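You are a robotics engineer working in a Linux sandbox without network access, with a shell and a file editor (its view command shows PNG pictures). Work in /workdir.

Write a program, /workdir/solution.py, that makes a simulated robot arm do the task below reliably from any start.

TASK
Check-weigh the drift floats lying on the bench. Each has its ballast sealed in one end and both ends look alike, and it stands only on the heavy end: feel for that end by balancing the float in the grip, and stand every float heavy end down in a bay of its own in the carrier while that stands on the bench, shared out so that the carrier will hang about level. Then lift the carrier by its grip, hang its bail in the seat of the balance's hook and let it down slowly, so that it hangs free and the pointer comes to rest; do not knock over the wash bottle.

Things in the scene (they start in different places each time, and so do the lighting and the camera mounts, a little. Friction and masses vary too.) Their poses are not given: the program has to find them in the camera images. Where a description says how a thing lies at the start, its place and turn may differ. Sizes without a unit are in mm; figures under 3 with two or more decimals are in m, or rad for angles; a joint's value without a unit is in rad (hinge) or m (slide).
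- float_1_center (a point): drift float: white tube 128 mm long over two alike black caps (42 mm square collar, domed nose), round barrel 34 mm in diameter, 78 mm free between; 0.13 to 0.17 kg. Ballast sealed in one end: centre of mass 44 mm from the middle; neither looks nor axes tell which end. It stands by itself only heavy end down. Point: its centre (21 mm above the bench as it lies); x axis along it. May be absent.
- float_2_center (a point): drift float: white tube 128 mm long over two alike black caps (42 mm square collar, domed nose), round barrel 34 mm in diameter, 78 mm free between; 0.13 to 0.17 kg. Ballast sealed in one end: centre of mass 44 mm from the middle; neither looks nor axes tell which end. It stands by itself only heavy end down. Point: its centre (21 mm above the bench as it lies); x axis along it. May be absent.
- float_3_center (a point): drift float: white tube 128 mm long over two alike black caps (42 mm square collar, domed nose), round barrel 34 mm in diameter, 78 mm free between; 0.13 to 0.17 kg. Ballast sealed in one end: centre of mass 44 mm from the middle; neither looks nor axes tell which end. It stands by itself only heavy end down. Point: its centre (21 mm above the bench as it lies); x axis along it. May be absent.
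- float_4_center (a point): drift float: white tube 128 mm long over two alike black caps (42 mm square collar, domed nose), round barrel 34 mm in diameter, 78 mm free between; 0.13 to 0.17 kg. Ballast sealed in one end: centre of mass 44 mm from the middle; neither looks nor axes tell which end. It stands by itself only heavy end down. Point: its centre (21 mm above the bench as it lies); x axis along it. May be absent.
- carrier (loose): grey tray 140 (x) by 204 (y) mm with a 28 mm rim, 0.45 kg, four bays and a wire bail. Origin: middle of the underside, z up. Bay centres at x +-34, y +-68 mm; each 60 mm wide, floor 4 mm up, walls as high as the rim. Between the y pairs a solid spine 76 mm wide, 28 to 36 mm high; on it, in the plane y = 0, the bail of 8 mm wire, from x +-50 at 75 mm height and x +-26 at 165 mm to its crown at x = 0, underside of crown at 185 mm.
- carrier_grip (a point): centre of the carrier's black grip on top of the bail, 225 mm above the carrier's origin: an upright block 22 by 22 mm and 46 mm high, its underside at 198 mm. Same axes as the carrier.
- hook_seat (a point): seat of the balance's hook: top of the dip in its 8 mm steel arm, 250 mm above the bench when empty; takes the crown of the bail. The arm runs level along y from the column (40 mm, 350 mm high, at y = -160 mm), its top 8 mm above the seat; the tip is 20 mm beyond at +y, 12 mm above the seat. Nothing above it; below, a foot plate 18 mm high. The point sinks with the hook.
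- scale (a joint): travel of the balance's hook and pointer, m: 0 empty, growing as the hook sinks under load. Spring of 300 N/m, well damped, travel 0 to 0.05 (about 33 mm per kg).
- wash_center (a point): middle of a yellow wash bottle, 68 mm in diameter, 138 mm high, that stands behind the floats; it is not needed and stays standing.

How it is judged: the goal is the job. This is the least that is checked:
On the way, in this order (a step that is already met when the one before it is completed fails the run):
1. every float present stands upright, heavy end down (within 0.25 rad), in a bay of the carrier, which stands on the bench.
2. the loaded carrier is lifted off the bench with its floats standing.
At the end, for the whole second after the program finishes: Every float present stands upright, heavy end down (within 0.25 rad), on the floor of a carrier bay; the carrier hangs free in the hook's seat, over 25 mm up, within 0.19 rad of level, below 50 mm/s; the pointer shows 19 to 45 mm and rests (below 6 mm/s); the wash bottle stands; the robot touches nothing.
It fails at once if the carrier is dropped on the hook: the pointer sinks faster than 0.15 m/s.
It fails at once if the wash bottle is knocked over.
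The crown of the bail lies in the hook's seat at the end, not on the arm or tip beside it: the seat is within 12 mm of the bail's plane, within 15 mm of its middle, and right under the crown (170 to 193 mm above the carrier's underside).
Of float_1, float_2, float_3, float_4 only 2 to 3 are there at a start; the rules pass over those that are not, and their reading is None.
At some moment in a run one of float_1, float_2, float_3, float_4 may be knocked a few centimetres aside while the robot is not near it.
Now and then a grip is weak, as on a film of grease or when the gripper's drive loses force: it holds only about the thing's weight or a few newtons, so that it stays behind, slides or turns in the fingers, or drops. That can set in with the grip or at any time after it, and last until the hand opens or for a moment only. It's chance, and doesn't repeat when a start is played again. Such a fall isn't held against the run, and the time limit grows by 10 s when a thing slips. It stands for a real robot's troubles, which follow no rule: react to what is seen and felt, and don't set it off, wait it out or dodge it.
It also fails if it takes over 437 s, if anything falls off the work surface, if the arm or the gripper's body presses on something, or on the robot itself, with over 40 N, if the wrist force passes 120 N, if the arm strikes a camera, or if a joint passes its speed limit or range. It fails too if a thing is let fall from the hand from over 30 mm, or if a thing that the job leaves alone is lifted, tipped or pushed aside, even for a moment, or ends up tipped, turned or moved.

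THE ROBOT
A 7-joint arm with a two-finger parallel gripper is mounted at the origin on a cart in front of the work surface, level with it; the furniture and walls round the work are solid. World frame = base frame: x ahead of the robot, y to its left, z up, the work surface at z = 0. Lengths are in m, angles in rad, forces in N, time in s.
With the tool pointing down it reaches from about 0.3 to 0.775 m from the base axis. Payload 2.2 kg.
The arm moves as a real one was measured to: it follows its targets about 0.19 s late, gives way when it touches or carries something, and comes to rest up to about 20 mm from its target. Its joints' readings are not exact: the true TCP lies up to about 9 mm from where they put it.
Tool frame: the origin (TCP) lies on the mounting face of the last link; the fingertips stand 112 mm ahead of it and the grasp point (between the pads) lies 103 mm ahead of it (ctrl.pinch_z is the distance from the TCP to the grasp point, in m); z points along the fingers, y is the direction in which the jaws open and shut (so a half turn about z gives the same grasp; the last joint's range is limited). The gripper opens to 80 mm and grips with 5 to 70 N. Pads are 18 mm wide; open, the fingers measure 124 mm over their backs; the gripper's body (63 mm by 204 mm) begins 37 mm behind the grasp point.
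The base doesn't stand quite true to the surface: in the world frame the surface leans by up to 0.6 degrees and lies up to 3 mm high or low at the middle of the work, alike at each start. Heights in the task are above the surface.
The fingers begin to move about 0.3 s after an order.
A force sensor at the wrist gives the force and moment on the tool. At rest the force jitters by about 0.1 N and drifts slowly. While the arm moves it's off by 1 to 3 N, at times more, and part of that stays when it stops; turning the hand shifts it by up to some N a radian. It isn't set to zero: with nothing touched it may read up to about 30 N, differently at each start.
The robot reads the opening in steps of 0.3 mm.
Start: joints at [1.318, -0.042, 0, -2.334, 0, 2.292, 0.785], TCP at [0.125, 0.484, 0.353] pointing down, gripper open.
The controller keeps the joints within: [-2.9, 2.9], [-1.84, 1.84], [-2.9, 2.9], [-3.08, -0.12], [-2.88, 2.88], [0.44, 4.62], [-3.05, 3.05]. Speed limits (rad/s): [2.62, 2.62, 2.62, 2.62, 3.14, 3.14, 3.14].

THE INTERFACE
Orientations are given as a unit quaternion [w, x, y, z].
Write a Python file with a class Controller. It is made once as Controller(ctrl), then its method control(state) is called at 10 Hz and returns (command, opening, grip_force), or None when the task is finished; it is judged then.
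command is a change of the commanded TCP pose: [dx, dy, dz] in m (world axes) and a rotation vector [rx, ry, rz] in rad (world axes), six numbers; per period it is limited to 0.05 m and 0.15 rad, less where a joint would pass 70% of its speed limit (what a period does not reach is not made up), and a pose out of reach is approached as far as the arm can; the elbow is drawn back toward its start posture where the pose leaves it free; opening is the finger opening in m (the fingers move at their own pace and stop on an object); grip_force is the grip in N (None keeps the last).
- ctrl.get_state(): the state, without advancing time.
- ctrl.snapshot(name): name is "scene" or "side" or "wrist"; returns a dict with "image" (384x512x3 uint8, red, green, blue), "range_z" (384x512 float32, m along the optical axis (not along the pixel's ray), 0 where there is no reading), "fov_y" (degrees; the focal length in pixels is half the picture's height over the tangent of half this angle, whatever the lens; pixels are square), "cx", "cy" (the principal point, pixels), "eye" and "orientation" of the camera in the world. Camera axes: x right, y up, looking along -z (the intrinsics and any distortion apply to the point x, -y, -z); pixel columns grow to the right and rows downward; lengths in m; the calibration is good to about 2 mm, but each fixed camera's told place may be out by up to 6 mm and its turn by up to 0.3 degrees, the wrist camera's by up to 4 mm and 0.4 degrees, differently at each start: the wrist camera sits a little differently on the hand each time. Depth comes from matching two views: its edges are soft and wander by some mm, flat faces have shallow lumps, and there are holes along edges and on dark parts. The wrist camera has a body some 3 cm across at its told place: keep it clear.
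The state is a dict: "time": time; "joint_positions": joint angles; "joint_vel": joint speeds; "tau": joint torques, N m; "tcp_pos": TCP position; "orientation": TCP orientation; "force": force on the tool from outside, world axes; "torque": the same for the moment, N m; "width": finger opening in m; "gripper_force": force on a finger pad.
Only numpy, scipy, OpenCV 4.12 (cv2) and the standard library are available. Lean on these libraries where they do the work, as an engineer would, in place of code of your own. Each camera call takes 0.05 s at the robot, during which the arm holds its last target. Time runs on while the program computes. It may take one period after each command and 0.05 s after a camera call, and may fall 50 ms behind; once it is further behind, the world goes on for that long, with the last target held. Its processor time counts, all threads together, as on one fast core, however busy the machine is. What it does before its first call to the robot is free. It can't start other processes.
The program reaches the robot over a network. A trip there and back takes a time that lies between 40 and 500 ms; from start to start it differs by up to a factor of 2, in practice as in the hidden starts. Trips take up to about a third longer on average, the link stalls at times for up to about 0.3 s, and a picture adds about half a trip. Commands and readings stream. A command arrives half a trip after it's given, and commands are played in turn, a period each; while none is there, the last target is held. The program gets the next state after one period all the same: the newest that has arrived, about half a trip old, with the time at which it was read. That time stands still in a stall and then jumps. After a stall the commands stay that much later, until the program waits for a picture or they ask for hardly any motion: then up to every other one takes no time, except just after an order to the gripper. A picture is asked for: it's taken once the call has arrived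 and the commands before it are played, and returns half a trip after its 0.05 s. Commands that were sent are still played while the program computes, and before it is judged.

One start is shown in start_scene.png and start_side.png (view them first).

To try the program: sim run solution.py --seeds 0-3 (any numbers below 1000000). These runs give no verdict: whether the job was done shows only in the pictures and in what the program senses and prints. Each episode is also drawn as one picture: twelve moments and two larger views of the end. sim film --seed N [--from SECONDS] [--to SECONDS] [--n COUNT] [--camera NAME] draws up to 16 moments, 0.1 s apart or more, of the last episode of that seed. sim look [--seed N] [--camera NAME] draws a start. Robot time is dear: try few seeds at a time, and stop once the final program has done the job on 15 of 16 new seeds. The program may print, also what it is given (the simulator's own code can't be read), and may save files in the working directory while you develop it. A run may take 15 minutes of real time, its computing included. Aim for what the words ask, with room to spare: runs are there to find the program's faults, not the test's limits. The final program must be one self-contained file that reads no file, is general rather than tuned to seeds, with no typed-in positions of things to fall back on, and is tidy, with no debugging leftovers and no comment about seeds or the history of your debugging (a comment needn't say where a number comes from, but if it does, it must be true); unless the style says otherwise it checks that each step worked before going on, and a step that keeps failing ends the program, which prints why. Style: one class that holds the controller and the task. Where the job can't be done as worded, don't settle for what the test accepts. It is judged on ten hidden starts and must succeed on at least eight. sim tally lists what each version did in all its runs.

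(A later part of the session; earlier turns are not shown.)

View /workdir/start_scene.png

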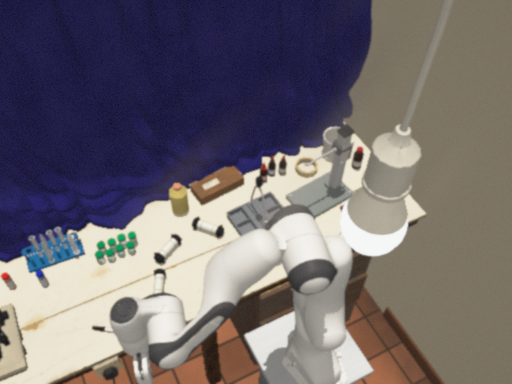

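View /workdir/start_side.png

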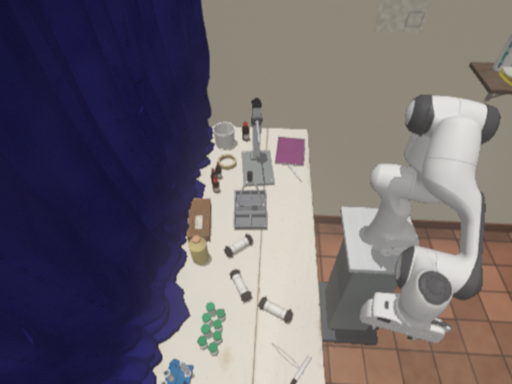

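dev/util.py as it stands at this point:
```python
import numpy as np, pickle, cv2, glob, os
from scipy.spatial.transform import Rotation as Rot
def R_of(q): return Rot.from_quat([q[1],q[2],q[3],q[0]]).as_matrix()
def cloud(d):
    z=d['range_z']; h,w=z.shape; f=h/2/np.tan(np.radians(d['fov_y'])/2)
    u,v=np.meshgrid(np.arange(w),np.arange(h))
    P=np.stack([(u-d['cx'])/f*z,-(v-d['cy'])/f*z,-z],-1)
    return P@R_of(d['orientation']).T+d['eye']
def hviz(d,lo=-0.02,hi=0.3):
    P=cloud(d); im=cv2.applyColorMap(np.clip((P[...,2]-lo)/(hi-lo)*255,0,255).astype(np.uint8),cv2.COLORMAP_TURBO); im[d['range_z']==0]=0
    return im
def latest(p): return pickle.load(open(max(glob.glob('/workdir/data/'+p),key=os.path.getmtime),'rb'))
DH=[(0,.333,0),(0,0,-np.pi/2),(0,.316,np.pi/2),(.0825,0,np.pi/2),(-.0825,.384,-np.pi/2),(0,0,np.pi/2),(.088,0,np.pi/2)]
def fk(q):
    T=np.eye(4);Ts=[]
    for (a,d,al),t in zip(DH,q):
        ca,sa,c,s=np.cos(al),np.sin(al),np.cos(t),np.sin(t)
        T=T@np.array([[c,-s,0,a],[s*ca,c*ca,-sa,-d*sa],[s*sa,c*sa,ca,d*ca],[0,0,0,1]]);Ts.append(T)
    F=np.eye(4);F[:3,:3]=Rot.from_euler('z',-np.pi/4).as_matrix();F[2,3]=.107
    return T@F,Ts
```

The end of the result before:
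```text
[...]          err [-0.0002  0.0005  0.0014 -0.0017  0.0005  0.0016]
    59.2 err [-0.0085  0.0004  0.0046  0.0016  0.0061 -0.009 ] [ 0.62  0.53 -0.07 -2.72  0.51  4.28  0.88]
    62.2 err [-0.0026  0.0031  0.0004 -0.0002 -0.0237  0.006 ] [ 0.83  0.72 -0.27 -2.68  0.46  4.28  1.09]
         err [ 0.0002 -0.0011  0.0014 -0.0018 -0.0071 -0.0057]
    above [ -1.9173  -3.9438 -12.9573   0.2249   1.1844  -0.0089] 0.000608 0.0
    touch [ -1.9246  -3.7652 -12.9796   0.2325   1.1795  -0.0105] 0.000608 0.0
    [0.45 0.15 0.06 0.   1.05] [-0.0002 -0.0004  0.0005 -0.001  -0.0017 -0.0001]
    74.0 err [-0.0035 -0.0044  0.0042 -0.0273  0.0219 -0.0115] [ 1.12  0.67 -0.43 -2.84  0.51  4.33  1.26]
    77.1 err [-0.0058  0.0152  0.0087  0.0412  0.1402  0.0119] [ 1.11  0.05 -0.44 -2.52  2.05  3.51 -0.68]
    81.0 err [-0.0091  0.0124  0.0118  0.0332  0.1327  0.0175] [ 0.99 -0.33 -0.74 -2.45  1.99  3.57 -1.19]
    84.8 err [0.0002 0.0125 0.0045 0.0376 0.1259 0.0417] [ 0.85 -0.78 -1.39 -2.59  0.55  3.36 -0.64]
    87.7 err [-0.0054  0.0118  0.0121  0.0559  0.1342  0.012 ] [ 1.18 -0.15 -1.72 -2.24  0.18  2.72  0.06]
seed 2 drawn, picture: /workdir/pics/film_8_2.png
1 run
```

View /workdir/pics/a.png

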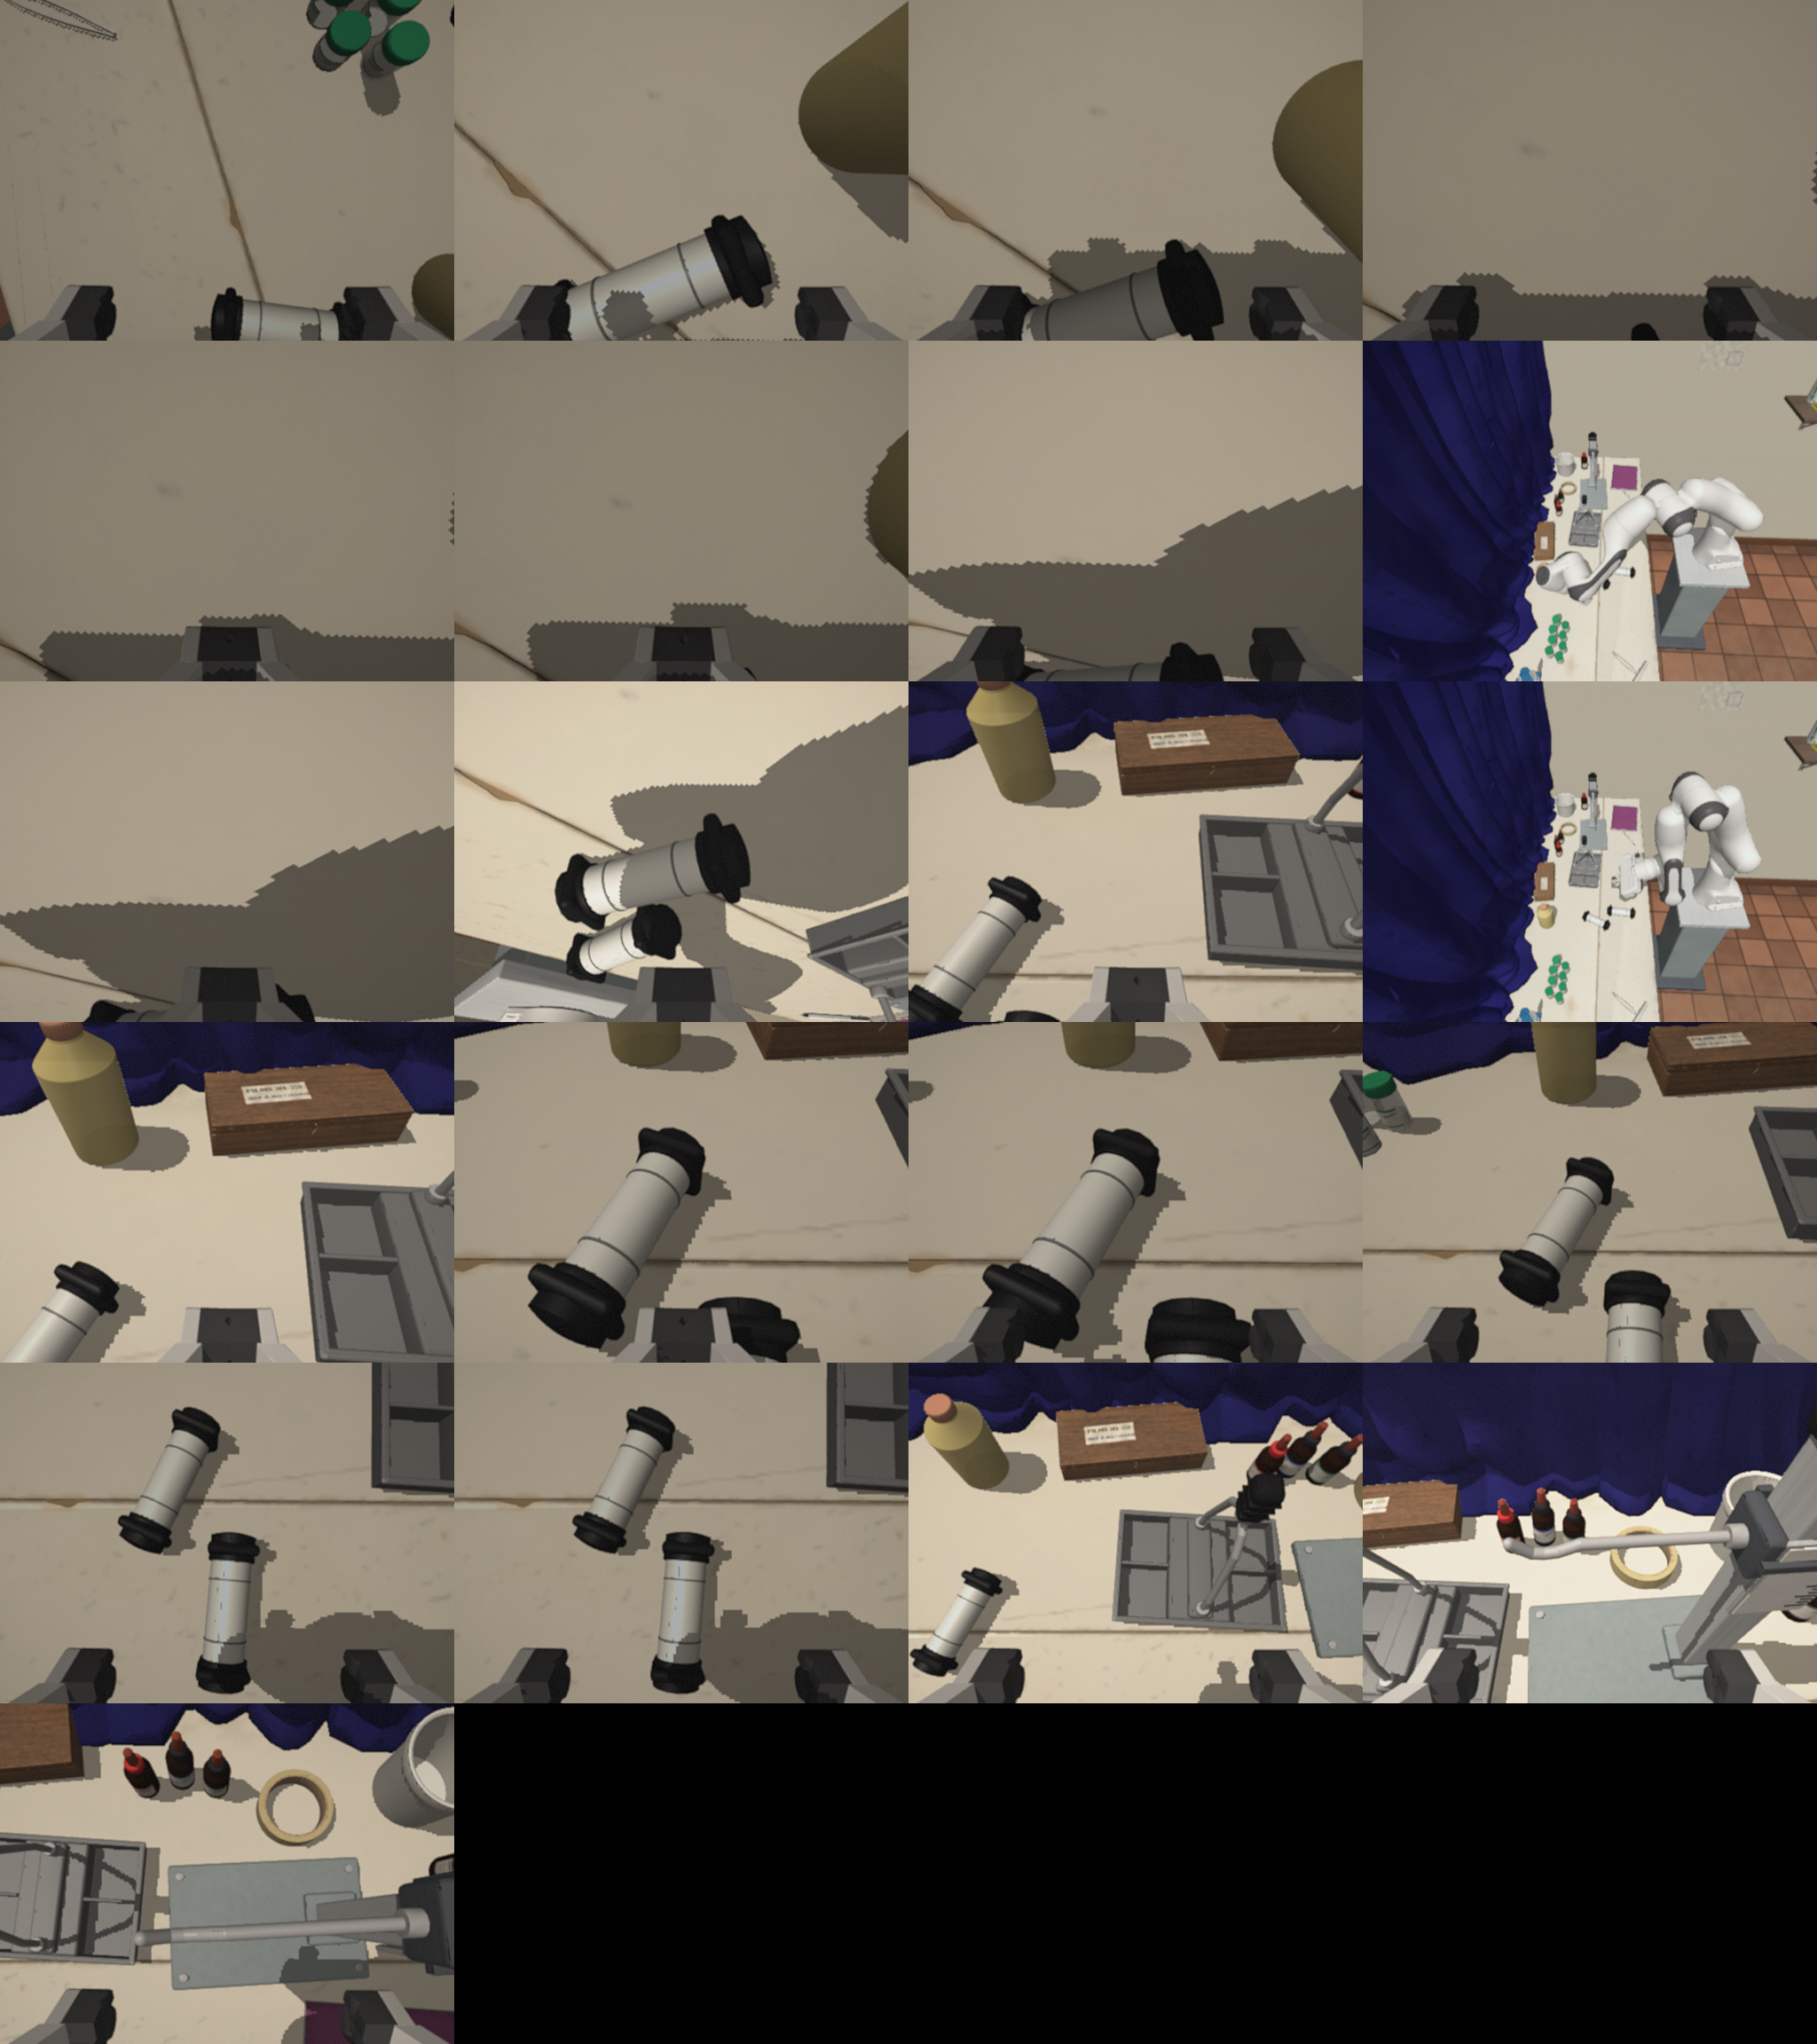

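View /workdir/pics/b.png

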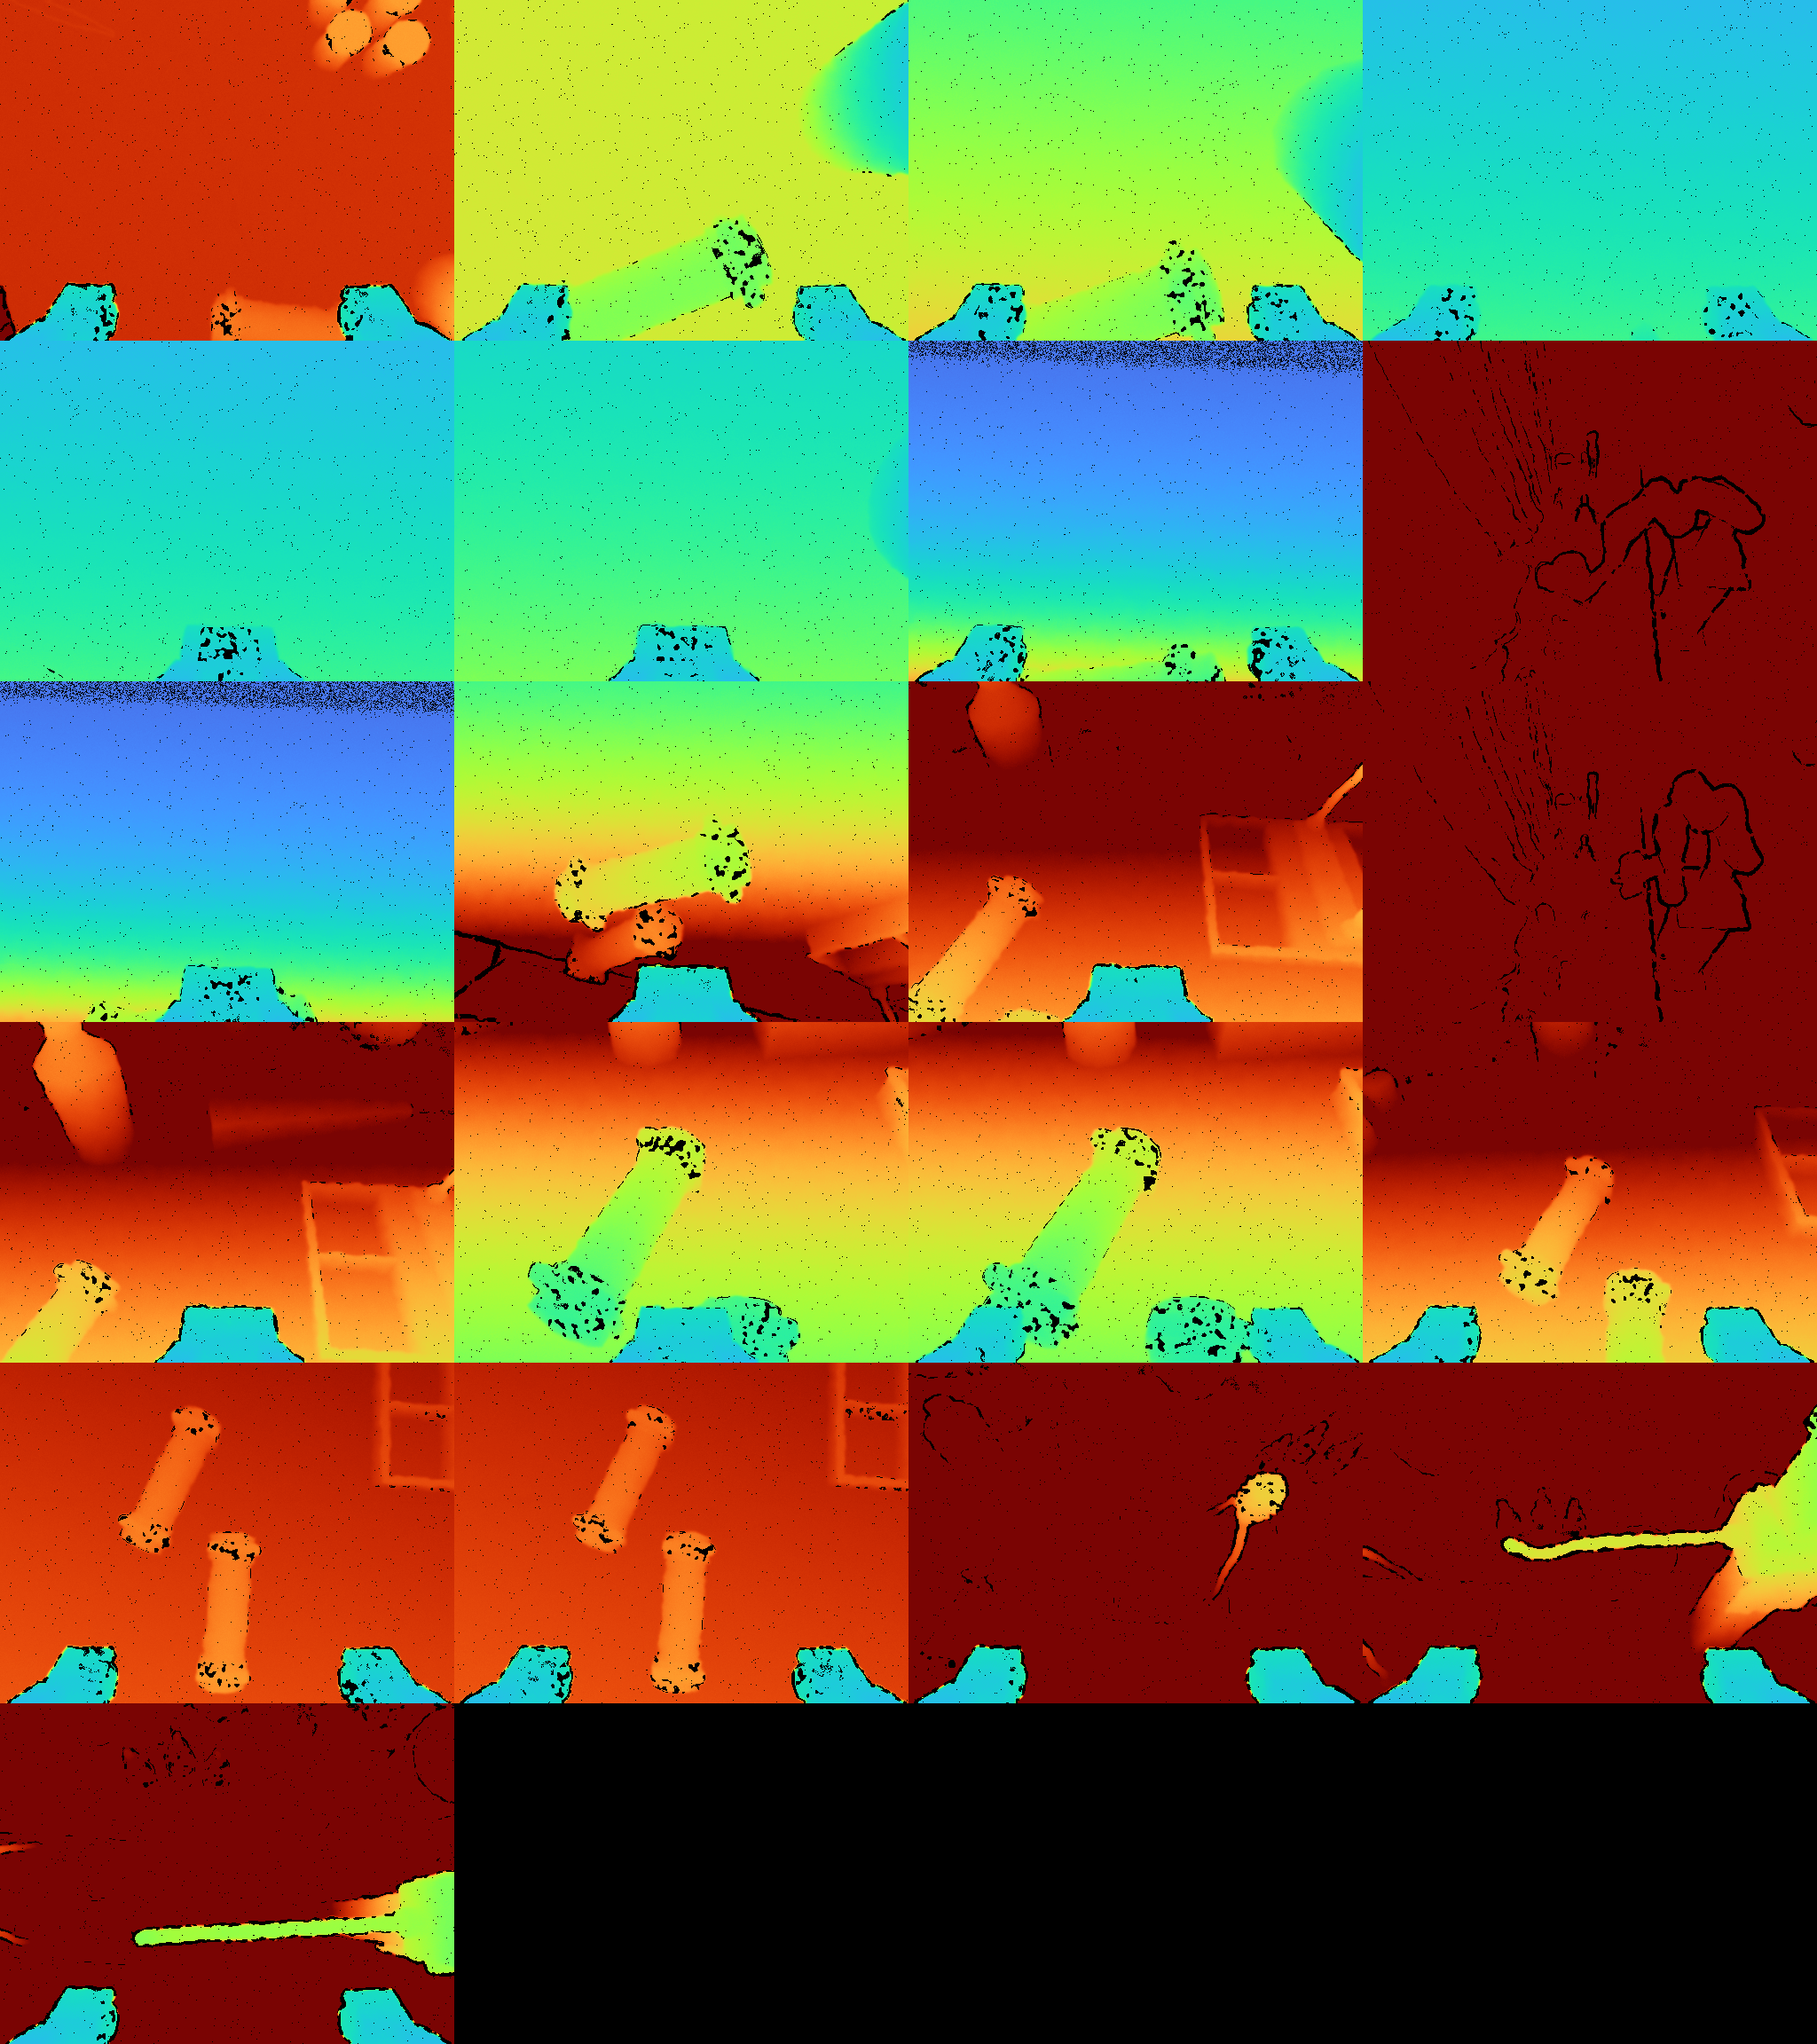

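```bash
cd /workdir/dev; cat > v5.py <<'EOF'
from util import *
np.set_printoptions(suppress=True,precision=3,linewidth=200)
def ori(yaw,pitch): return Rot.from_euler('ZY',[yaw,-pitch]).as_matrix()@np.diag([1.,-1,-1])
log,snaps=latest('e3*')
q0=np.array([1.318,-0.042,0,-2.334,0,2.292,0.785])
def jac(q):
    T,Ts=fk(q); return T,np.array([np.r_[np.cross(t[:3,2],T[:3,3]-t[:3,3]),t[:3,2]] for t in Ts]).T
idx=[i for i in range(12,len(log)-1) if np.allclose(log[i][1],log[i-9][1]) and not np.allclose(log[i][1],log[i+1][1])]
for name,W in(('all',np.ones(7)),('first3',np.r_[1,1,1,0,0,0,0]),('q3',np.r_[0,0,1,0,0,0,0]),('no7',np.r_[1,1,1,1,1,1,0])):
  for k in (0,0.01,0.02,0.05,0.1,0.3):
    q=q0.copy(); E=[]
    for i,(st,ref,b,e) in enumerate(log):
        R=Rot.from_rotvec(b[3:]).as_matrix()@ori(*ref[3:]); p=ref[:3]+b[:3]-R[:,2]*.1034
        T,J=jac(q); Jp=np.linalg.pinv(J); q=q+k*(np.eye(7)-Jp@J)@(W*(q0-q))
        for it in range(2):
            T,J=jac(q); q=q+np.linalg.pinv(J)@np.r_[p-T[:3,3],Rot.from_matrix(R@T[:3,:3].T).as_rotvec()]
        if i in idx: E.append(np.abs(q-st['joint_positions']).max())
    print(name,k,np.round(E,2))
for i in range(90,150,5): print(log[i][0]['time'],log[i][0]['joint_positions'])
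for i in range(640,720,3): print(log[i][0]['time'],log[i][1],log[i][0]['joint_positions'])
EOF
python3 v5.py
cat > v6.py <<'EOF'
from util import *
np.set_printoptions(suppress=True,precision=4,linewidth=200)
ims=[]
for f in sorted(glob.glob('/workdir/data/e2*')):
    log,snaps=pickle.load(open(f,'rb'))
    for n,d,s in snaps[1:3]:
        R=R_of(s['orientation']); P=(cloud(d)-s['tcp_pos'])@R; z=d['range_z']; m=(z>0)&(z<.14)
        m=cv2.erode(m.astype(np.uint8),np.ones((3,3)))>0
        Q=P[m]; L=Q[Q[:,1]<0];Rr=Q[Q[:,1]>0]
        F=Q[(Q[:,2]>.097)&(Q[:,2]<.107)&(abs(Q[:,1])>.045)]
        print(R.T@(d['eye']-s['tcp_pos']),d['fov_y'].__round__(1),'inner',np.array([np.percentile(L[:,1],98),np.percentile(Rr[:,1],2)]),'tip',np.percentile(Q[:,2],98).round(4),'side',np.median(F[:,0]).round(4),s['width'])
    im=np.zeros((300,900,3),np.uint8); 
    for q in Q: 
        cv2.circle(im,(int(350+q[1]*5000),int((q[2]-.07)*5000)),1,(255,255,255)); cv2.circle(im,(int(780+q[0]*5000),int((q[2]-.07)*5000)),1,(255,255,0))
    ims.append(im)
cv2.imwrite('/workdir/pics/a.png',np.hstack([np.vstack(ims[:3]),np.vstack(ims[3:])]))
EOF
python3 v6.py
```

View /workdir/pics/a.png

```text
all 0 [0.23 0.43 0.6  0.69 0.66 0.7  0.58 0.65 3.05 3.01 3.05 3.13 3.17 3.47 1.79 1.74 4.04]
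all 0.01 [0.2  0.34 0.38 0.28 0.23 0.21 0.17 0.2  0.11 0.06 0.05 0.11 0.1  0.12 0.85 0.74 1.38]
all 0.02 [0.17 0.28 0.27 0.19 0.17 0.17 0.16 0.19 0.12 0.24 0.23 0.04 0.03 0.05 0.84 0.55 1.31]
all 0.05 [0.1  0.13 0.17 0.16 0.16 0.16 0.15 0.19 0.33 0.32 0.33 0.07 0.02 0.04 0.8  0.46 1.3 ]
all 0.1 [0.05 0.05 0.15 0.16 0.17 0.16 0.15 0.2  0.37 0.32 0.36 0.08 0.02 0.04 0.77 0.58 1.3 ]
all 0.3 [0.03 0.57 0.15 0.16 0.17 0.16 0.15 0.2  0.37 0.32 0.39 0.08 0.02 0.03 0.76 0.59 1.3 ]
first3 0 [0.23 0.43 0.6  0.69 0.66 0.7  0.58 0.65 3.05 3.01 3.05 3.13 3.17 3.47 1.79 1.74 4.04]
first3 0.01 [0.22 0.43 0.52 0.54 0.49 0.5  0.34 0.35 0.43 0.18 0.18 0.29 0.25 0.29 0.84 0.95 2.13]
first3 0.02 [0.22 0.43 0.47 0.48 0.44 0.46 0.28 0.29 0.05 0.17 0.15 0.08 0.13 0.17 0.87 0.88 1.98]
first3 0.05 [0.21 0.44 0.38 0.45 0.42 0.45 0.23 0.26 0.3  0.35 0.28 0.03 0.11 0.15 0.88 0.86 1.89]
first3 0.1 [0.2  0.46 0.34 0.45 0.42 0.46 0.22 0.26 0.38 0.37 0.28 0.03 0.11 0.15 0.88 0.85 1.81]
first3 0.3 [0.21 0.47 0.34 0.45 0.42 0.46 0.22 0.26 0.39 0.37 0.28 0.03 0.11 0.15 0.89 0.85 1.66]
q3 0 [0.23 0.43 0.6  0.69 0.66 0.7  0.58 0.65 3.05 3.01 3.05 3.13 3.17 3.47 1.79 1.74 4.04]
q3 0.01 [0.18 0.36 0.47 0.45 0.39 0.37 0.24 0.23 0.41 0.36 0.44 0.64 0.65 0.75 0.87 1.24 3.44]
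q3 0.02 [0.14 0.3  0.37 0.29 0.23 0.19 0.08 0.05 0.11 0.12 0.2  0.43 0.48 0.57 0.76 1.16 2.86]
q3 0.05 [0.03 0.19 0.18 0.07 0.04 0.02 0.06 0.07 0.04 0.08 0.16 0.38 0.45 0.52 0.77 1.16 2.86]
q3 0.1 [0.08 0.1  0.04 0.03 0.03 0.04 0.08 0.08 0.08 0.11 0.14 0.36 0.44 0.5  0.78 1.19 3.07]
q3 0.3 [0.2  0.06 0.07 0.04 0.04 0.04 0.08 0.08 0.1  0.12 0.09 0.35 0.44 0.47 0.78 1.26 4.03]
no7 0 [0.23 0.43 0.6  0.69 0.66 0.7  0.58 0.65 3.05 3.01 3.05 3.13 3.17 3.47 1.79 1.74 4.04]
no7 0.01 [0.21 0.39 0.44 0.39 0.35 0.34 0.24 0.26 0.21 0.03 0.03 0.11 0.04 0.05 0.88 0.77 1.57]
no7 0.02 [0.2  0.36 0.36 0.32 0.29 0.3  0.21 0.24 0.07 0.25 0.26 0.1  0.11 0.11 0.88 0.68 1.41]
no7 0.05 [0.16 0.31 0.26 0.29 0.28 0.29 0.2  0.24 0.36 0.39 0.4  0.19 0.15 0.14 0.85 0.45 1.35]
no7 0.1 [0.14 0.27 0.24 0.29 0.28 0.29 0.2  0.24 0.43 0.39 0.44 0.21 0.16 0.14 0.82 0.41 1.35]
no7 0.3 [0.13 0.24 0.24 0.29 0.28 0.29 0.2  0.25 0.43 0.39 0.47 0.21 0.16 0.13 0.8  0.48 1.35]
10.1667 [ 0.49   0.559 -0.162 -1.992  0.157  2.546  0.289]
10.6583 [ 0.463  0.559 -0.136 -1.982  0.131  2.533  0.312]
11.1417 [ 0.441  0.559 -0.113 -1.982  0.109  2.533  0.327]
11.65 [ 0.423  0.559 -0.095 -1.981  0.09   2.533  0.34 ]
12.125 [ 0.408  0.559 -0.08  -1.981  0.076  2.533  0.349]
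13.3417 [ 0.386  0.559 -0.058 -1.98   0.056  2.533  0.362]
13.8667 [ 0.384  0.559 -0.056 -1.98   0.054  2.533  0.364]
14.3667 [ 0.375  0.583 -0.046 -1.979  0.049  2.536  0.367]
14.85 [ 0.368  0.643 -0.039 -1.965  0.046  2.579  0.37 ]
15.3583 [ 0.363  0.673 -0.033 -1.952  0.041  2.595  0.373]
15.85 [ 0.359  0.673 -0.03  -1.951  0.037  2.595  0.376]
16.3667 [ 0.356  0.679 -0.027 -1.951  0.033  2.624  0.378]
74.7083 [0.4   0.15  0.131 0.    1.041] [ 1.116  0.673 -0.431 -2.84   0.509  4.325  1.26 ]
75.0167 [0.4   0.15  0.142 0.    0.932] [ 1.116  0.673 -0.431 -2.84   0.509  4.325  1.26 ]
75.3167 [0.4   0.15  0.162 0.    0.748] [ 1.119  0.668 -0.436 -2.841  0.509  4.311  1.255]
75.6167 [0.4   0.15  0.182 0.    0.554] [ 1.143  0.551 -0.471 -2.857  0.508  4.142  1.164]
75.9 [0.4   0.15  0.197 0.    0.413] [ 1.189  0.306 -0.526 -2.867  0.624  3.843  0.901]
76.2167 [0.4  0.15 0.2  0.   0.38] [ 1.291  0.073 -0.566 -2.777  1.234  3.578  0.235]
76.4667 [0.4  0.15 0.2  0.   0.38] [ 1.293  0.045 -0.585 -2.639  1.741  3.521 -0.317]
76.8083 [0.4  0.15 0.2  0.   0.38] [ 1.185  0.048 -0.531 -2.524  2.046  3.508 -0.683]
77.1083 [0.4  0.15 0.2  0.   0.38] [ 1.107  0.055 -0.445 -2.523  2.046  3.508 -0.683]
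78.7667 [0.406 0.135 0.212 0.    0.4  ] [ 0.976  0.056 -0.314 -2.522  2.046  3.508 -0.683]
79.0583 [0.419 0.099 0.241 0.    0.45 ] [ 0.967  0.056 -0.306 -2.522  2.046  3.508 -0.683]
79.325 [0.436 0.055 0.277 0.    0.511] [ 0.915  0.049 -0.285 -2.521  2.024  3.508 -0.684]
79.6583 [0.451 0.015 0.31  0.    0.566] [ 0.834 -0.033 -0.309 -2.521  2.014  3.508 -0.795]
79.9667 [ 0.459 -0.008  0.329  0.     0.598] [ 0.819 -0.139 -0.413 -2.515  2.017  3.508 -0.953]
80.2583 [ 0.46 -0.01  0.33  0.    0.6 ] [ 0.855 -0.233 -0.562 -2.481  2.028  3.519 -1.113]
80.5583 [ 0.46 -0.01  0.33  0.    0.6 ] [ 0.926 -0.305 -0.678 -2.455  2.028  3.547 -1.189]
80.8583 [ 0.46 -0.01  0.33  0.    0.6 ] [ 0.973 -0.329 -0.72  -2.453  2.007  3.565 -1.191]
81.8167 [ 0.46  -0.012  0.33   0.     0.602] [ 1.041 -0.348 -0.774 -2.453  1.961  3.593 -1.167]
82.0917 [ 0.46  -0.038  0.328  0.     0.629] [ 1.041 -0.348 -0.774 -2.453  1.961  3.593 -1.167]
82.4167 [ 0.46  -0.085  0.325  0.     0.678] [ 1.041 -0.349 -0.778 -2.455  1.948  3.593 -1.16 ]
82.6833 [ 0.46  -0.145  0.321  0.     0.739] [ 1.02  -0.367 -0.791 -2.478  1.876  3.592 -1.126]
82.9833 [ 0.46  -0.206  0.316  0.     0.803] [ 0.892 -0.404 -0.792 -2.533  1.723  3.512 -1.075]
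83.325 [ 0.46  -0.259  0.313  0.     0.857] [ 0.784 -0.458 -0.888 -2.629  1.265  3.43  -0.79 ]
83.625 [ 0.46  -0.293  0.311  0.     0.892] [ 0.816 -0.572 -1.106 -2.65   0.945  3.418 -0.697]
83.9083 [ 0.46 -0.3   0.31  0.    0.9 ] [ 0.831 -0.68  -1.259 -2.638  0.758  3.396 -0.689]
84.225 [ 0.46 -0.3   0.31  0.    0.9 ] [ 0.846 -0.754 -1.362 -2.597  0.64   3.366 -0.689]
84.525 [ 0.46 -0.3   0.31  0.    0.9 ] [ 0.851 -0.779 -1.39  -2.586  0.588  3.359 -0.67 ]
[ 0.0825 -0.0008  0.0207] 53.8 inner [-0.0414  0.038 ] tip 0.1091 side 0.0078 0.07995200000000001
[ 0.0818 -0.0009  0.0201] 53.8 inner [-0.0416  0.0376] tip 0.1088 side 0.007 0.07995200000000001
[ 0.0825 -0.0008  0.0206] 53.8 inner [-0.0386  0.0411] tip 0.1087 side 0.0095 0.07995200000000001
[ 0.0817 -0.0013  0.0199] 53.8 inner [-0.0392  0.0403] tip 0.1077 side 0.0084 0.07995200000000001
[ 0.0824 -0.001   0.0206] 53.8 inner [-0.0386  0.0408] tip 0.1125 side 0.0091 0.07995200000000001
[ 0.0816 -0.0016  0.0198] 53.8 inner [-0.0397  0.0399] tip 0.1115 side 0.0081 0.07995200000000001
[ 0.0825 -0.0009  0.0205] 53.8 inner [-0.0384  0.0412] tip 0.1103 side 0.0059 0.07995200000000001
[ 0.0815 -0.0019  0.0197] 53.8 inner [-0.0397  0.0398] tip 0.1095 side 0.0049 0.07995200000000001
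[ 0.0826 -0.0007  0.0207] 53.8 inner [-0.0375  0.0417] tip 0.1113 side 0.0114 0.07995200000000001
[ 0.0818 -0.0008  0.0201] 53.8 inner [-0.0379  0.0415] tip 0.1103 side 0.011 0.07995200000000001
[ 0.0825 -0.0009  0.0205] 53.8 inner [-0.0371  0.0418] tip 0.1072 side 0.0095 0.07995200000000001
[ 0.0818 -0.0008  0.0201] 53.8 inner [-0.0375  0.0416] tip 0.1068 side 0.0088 0.07995200000000001
```

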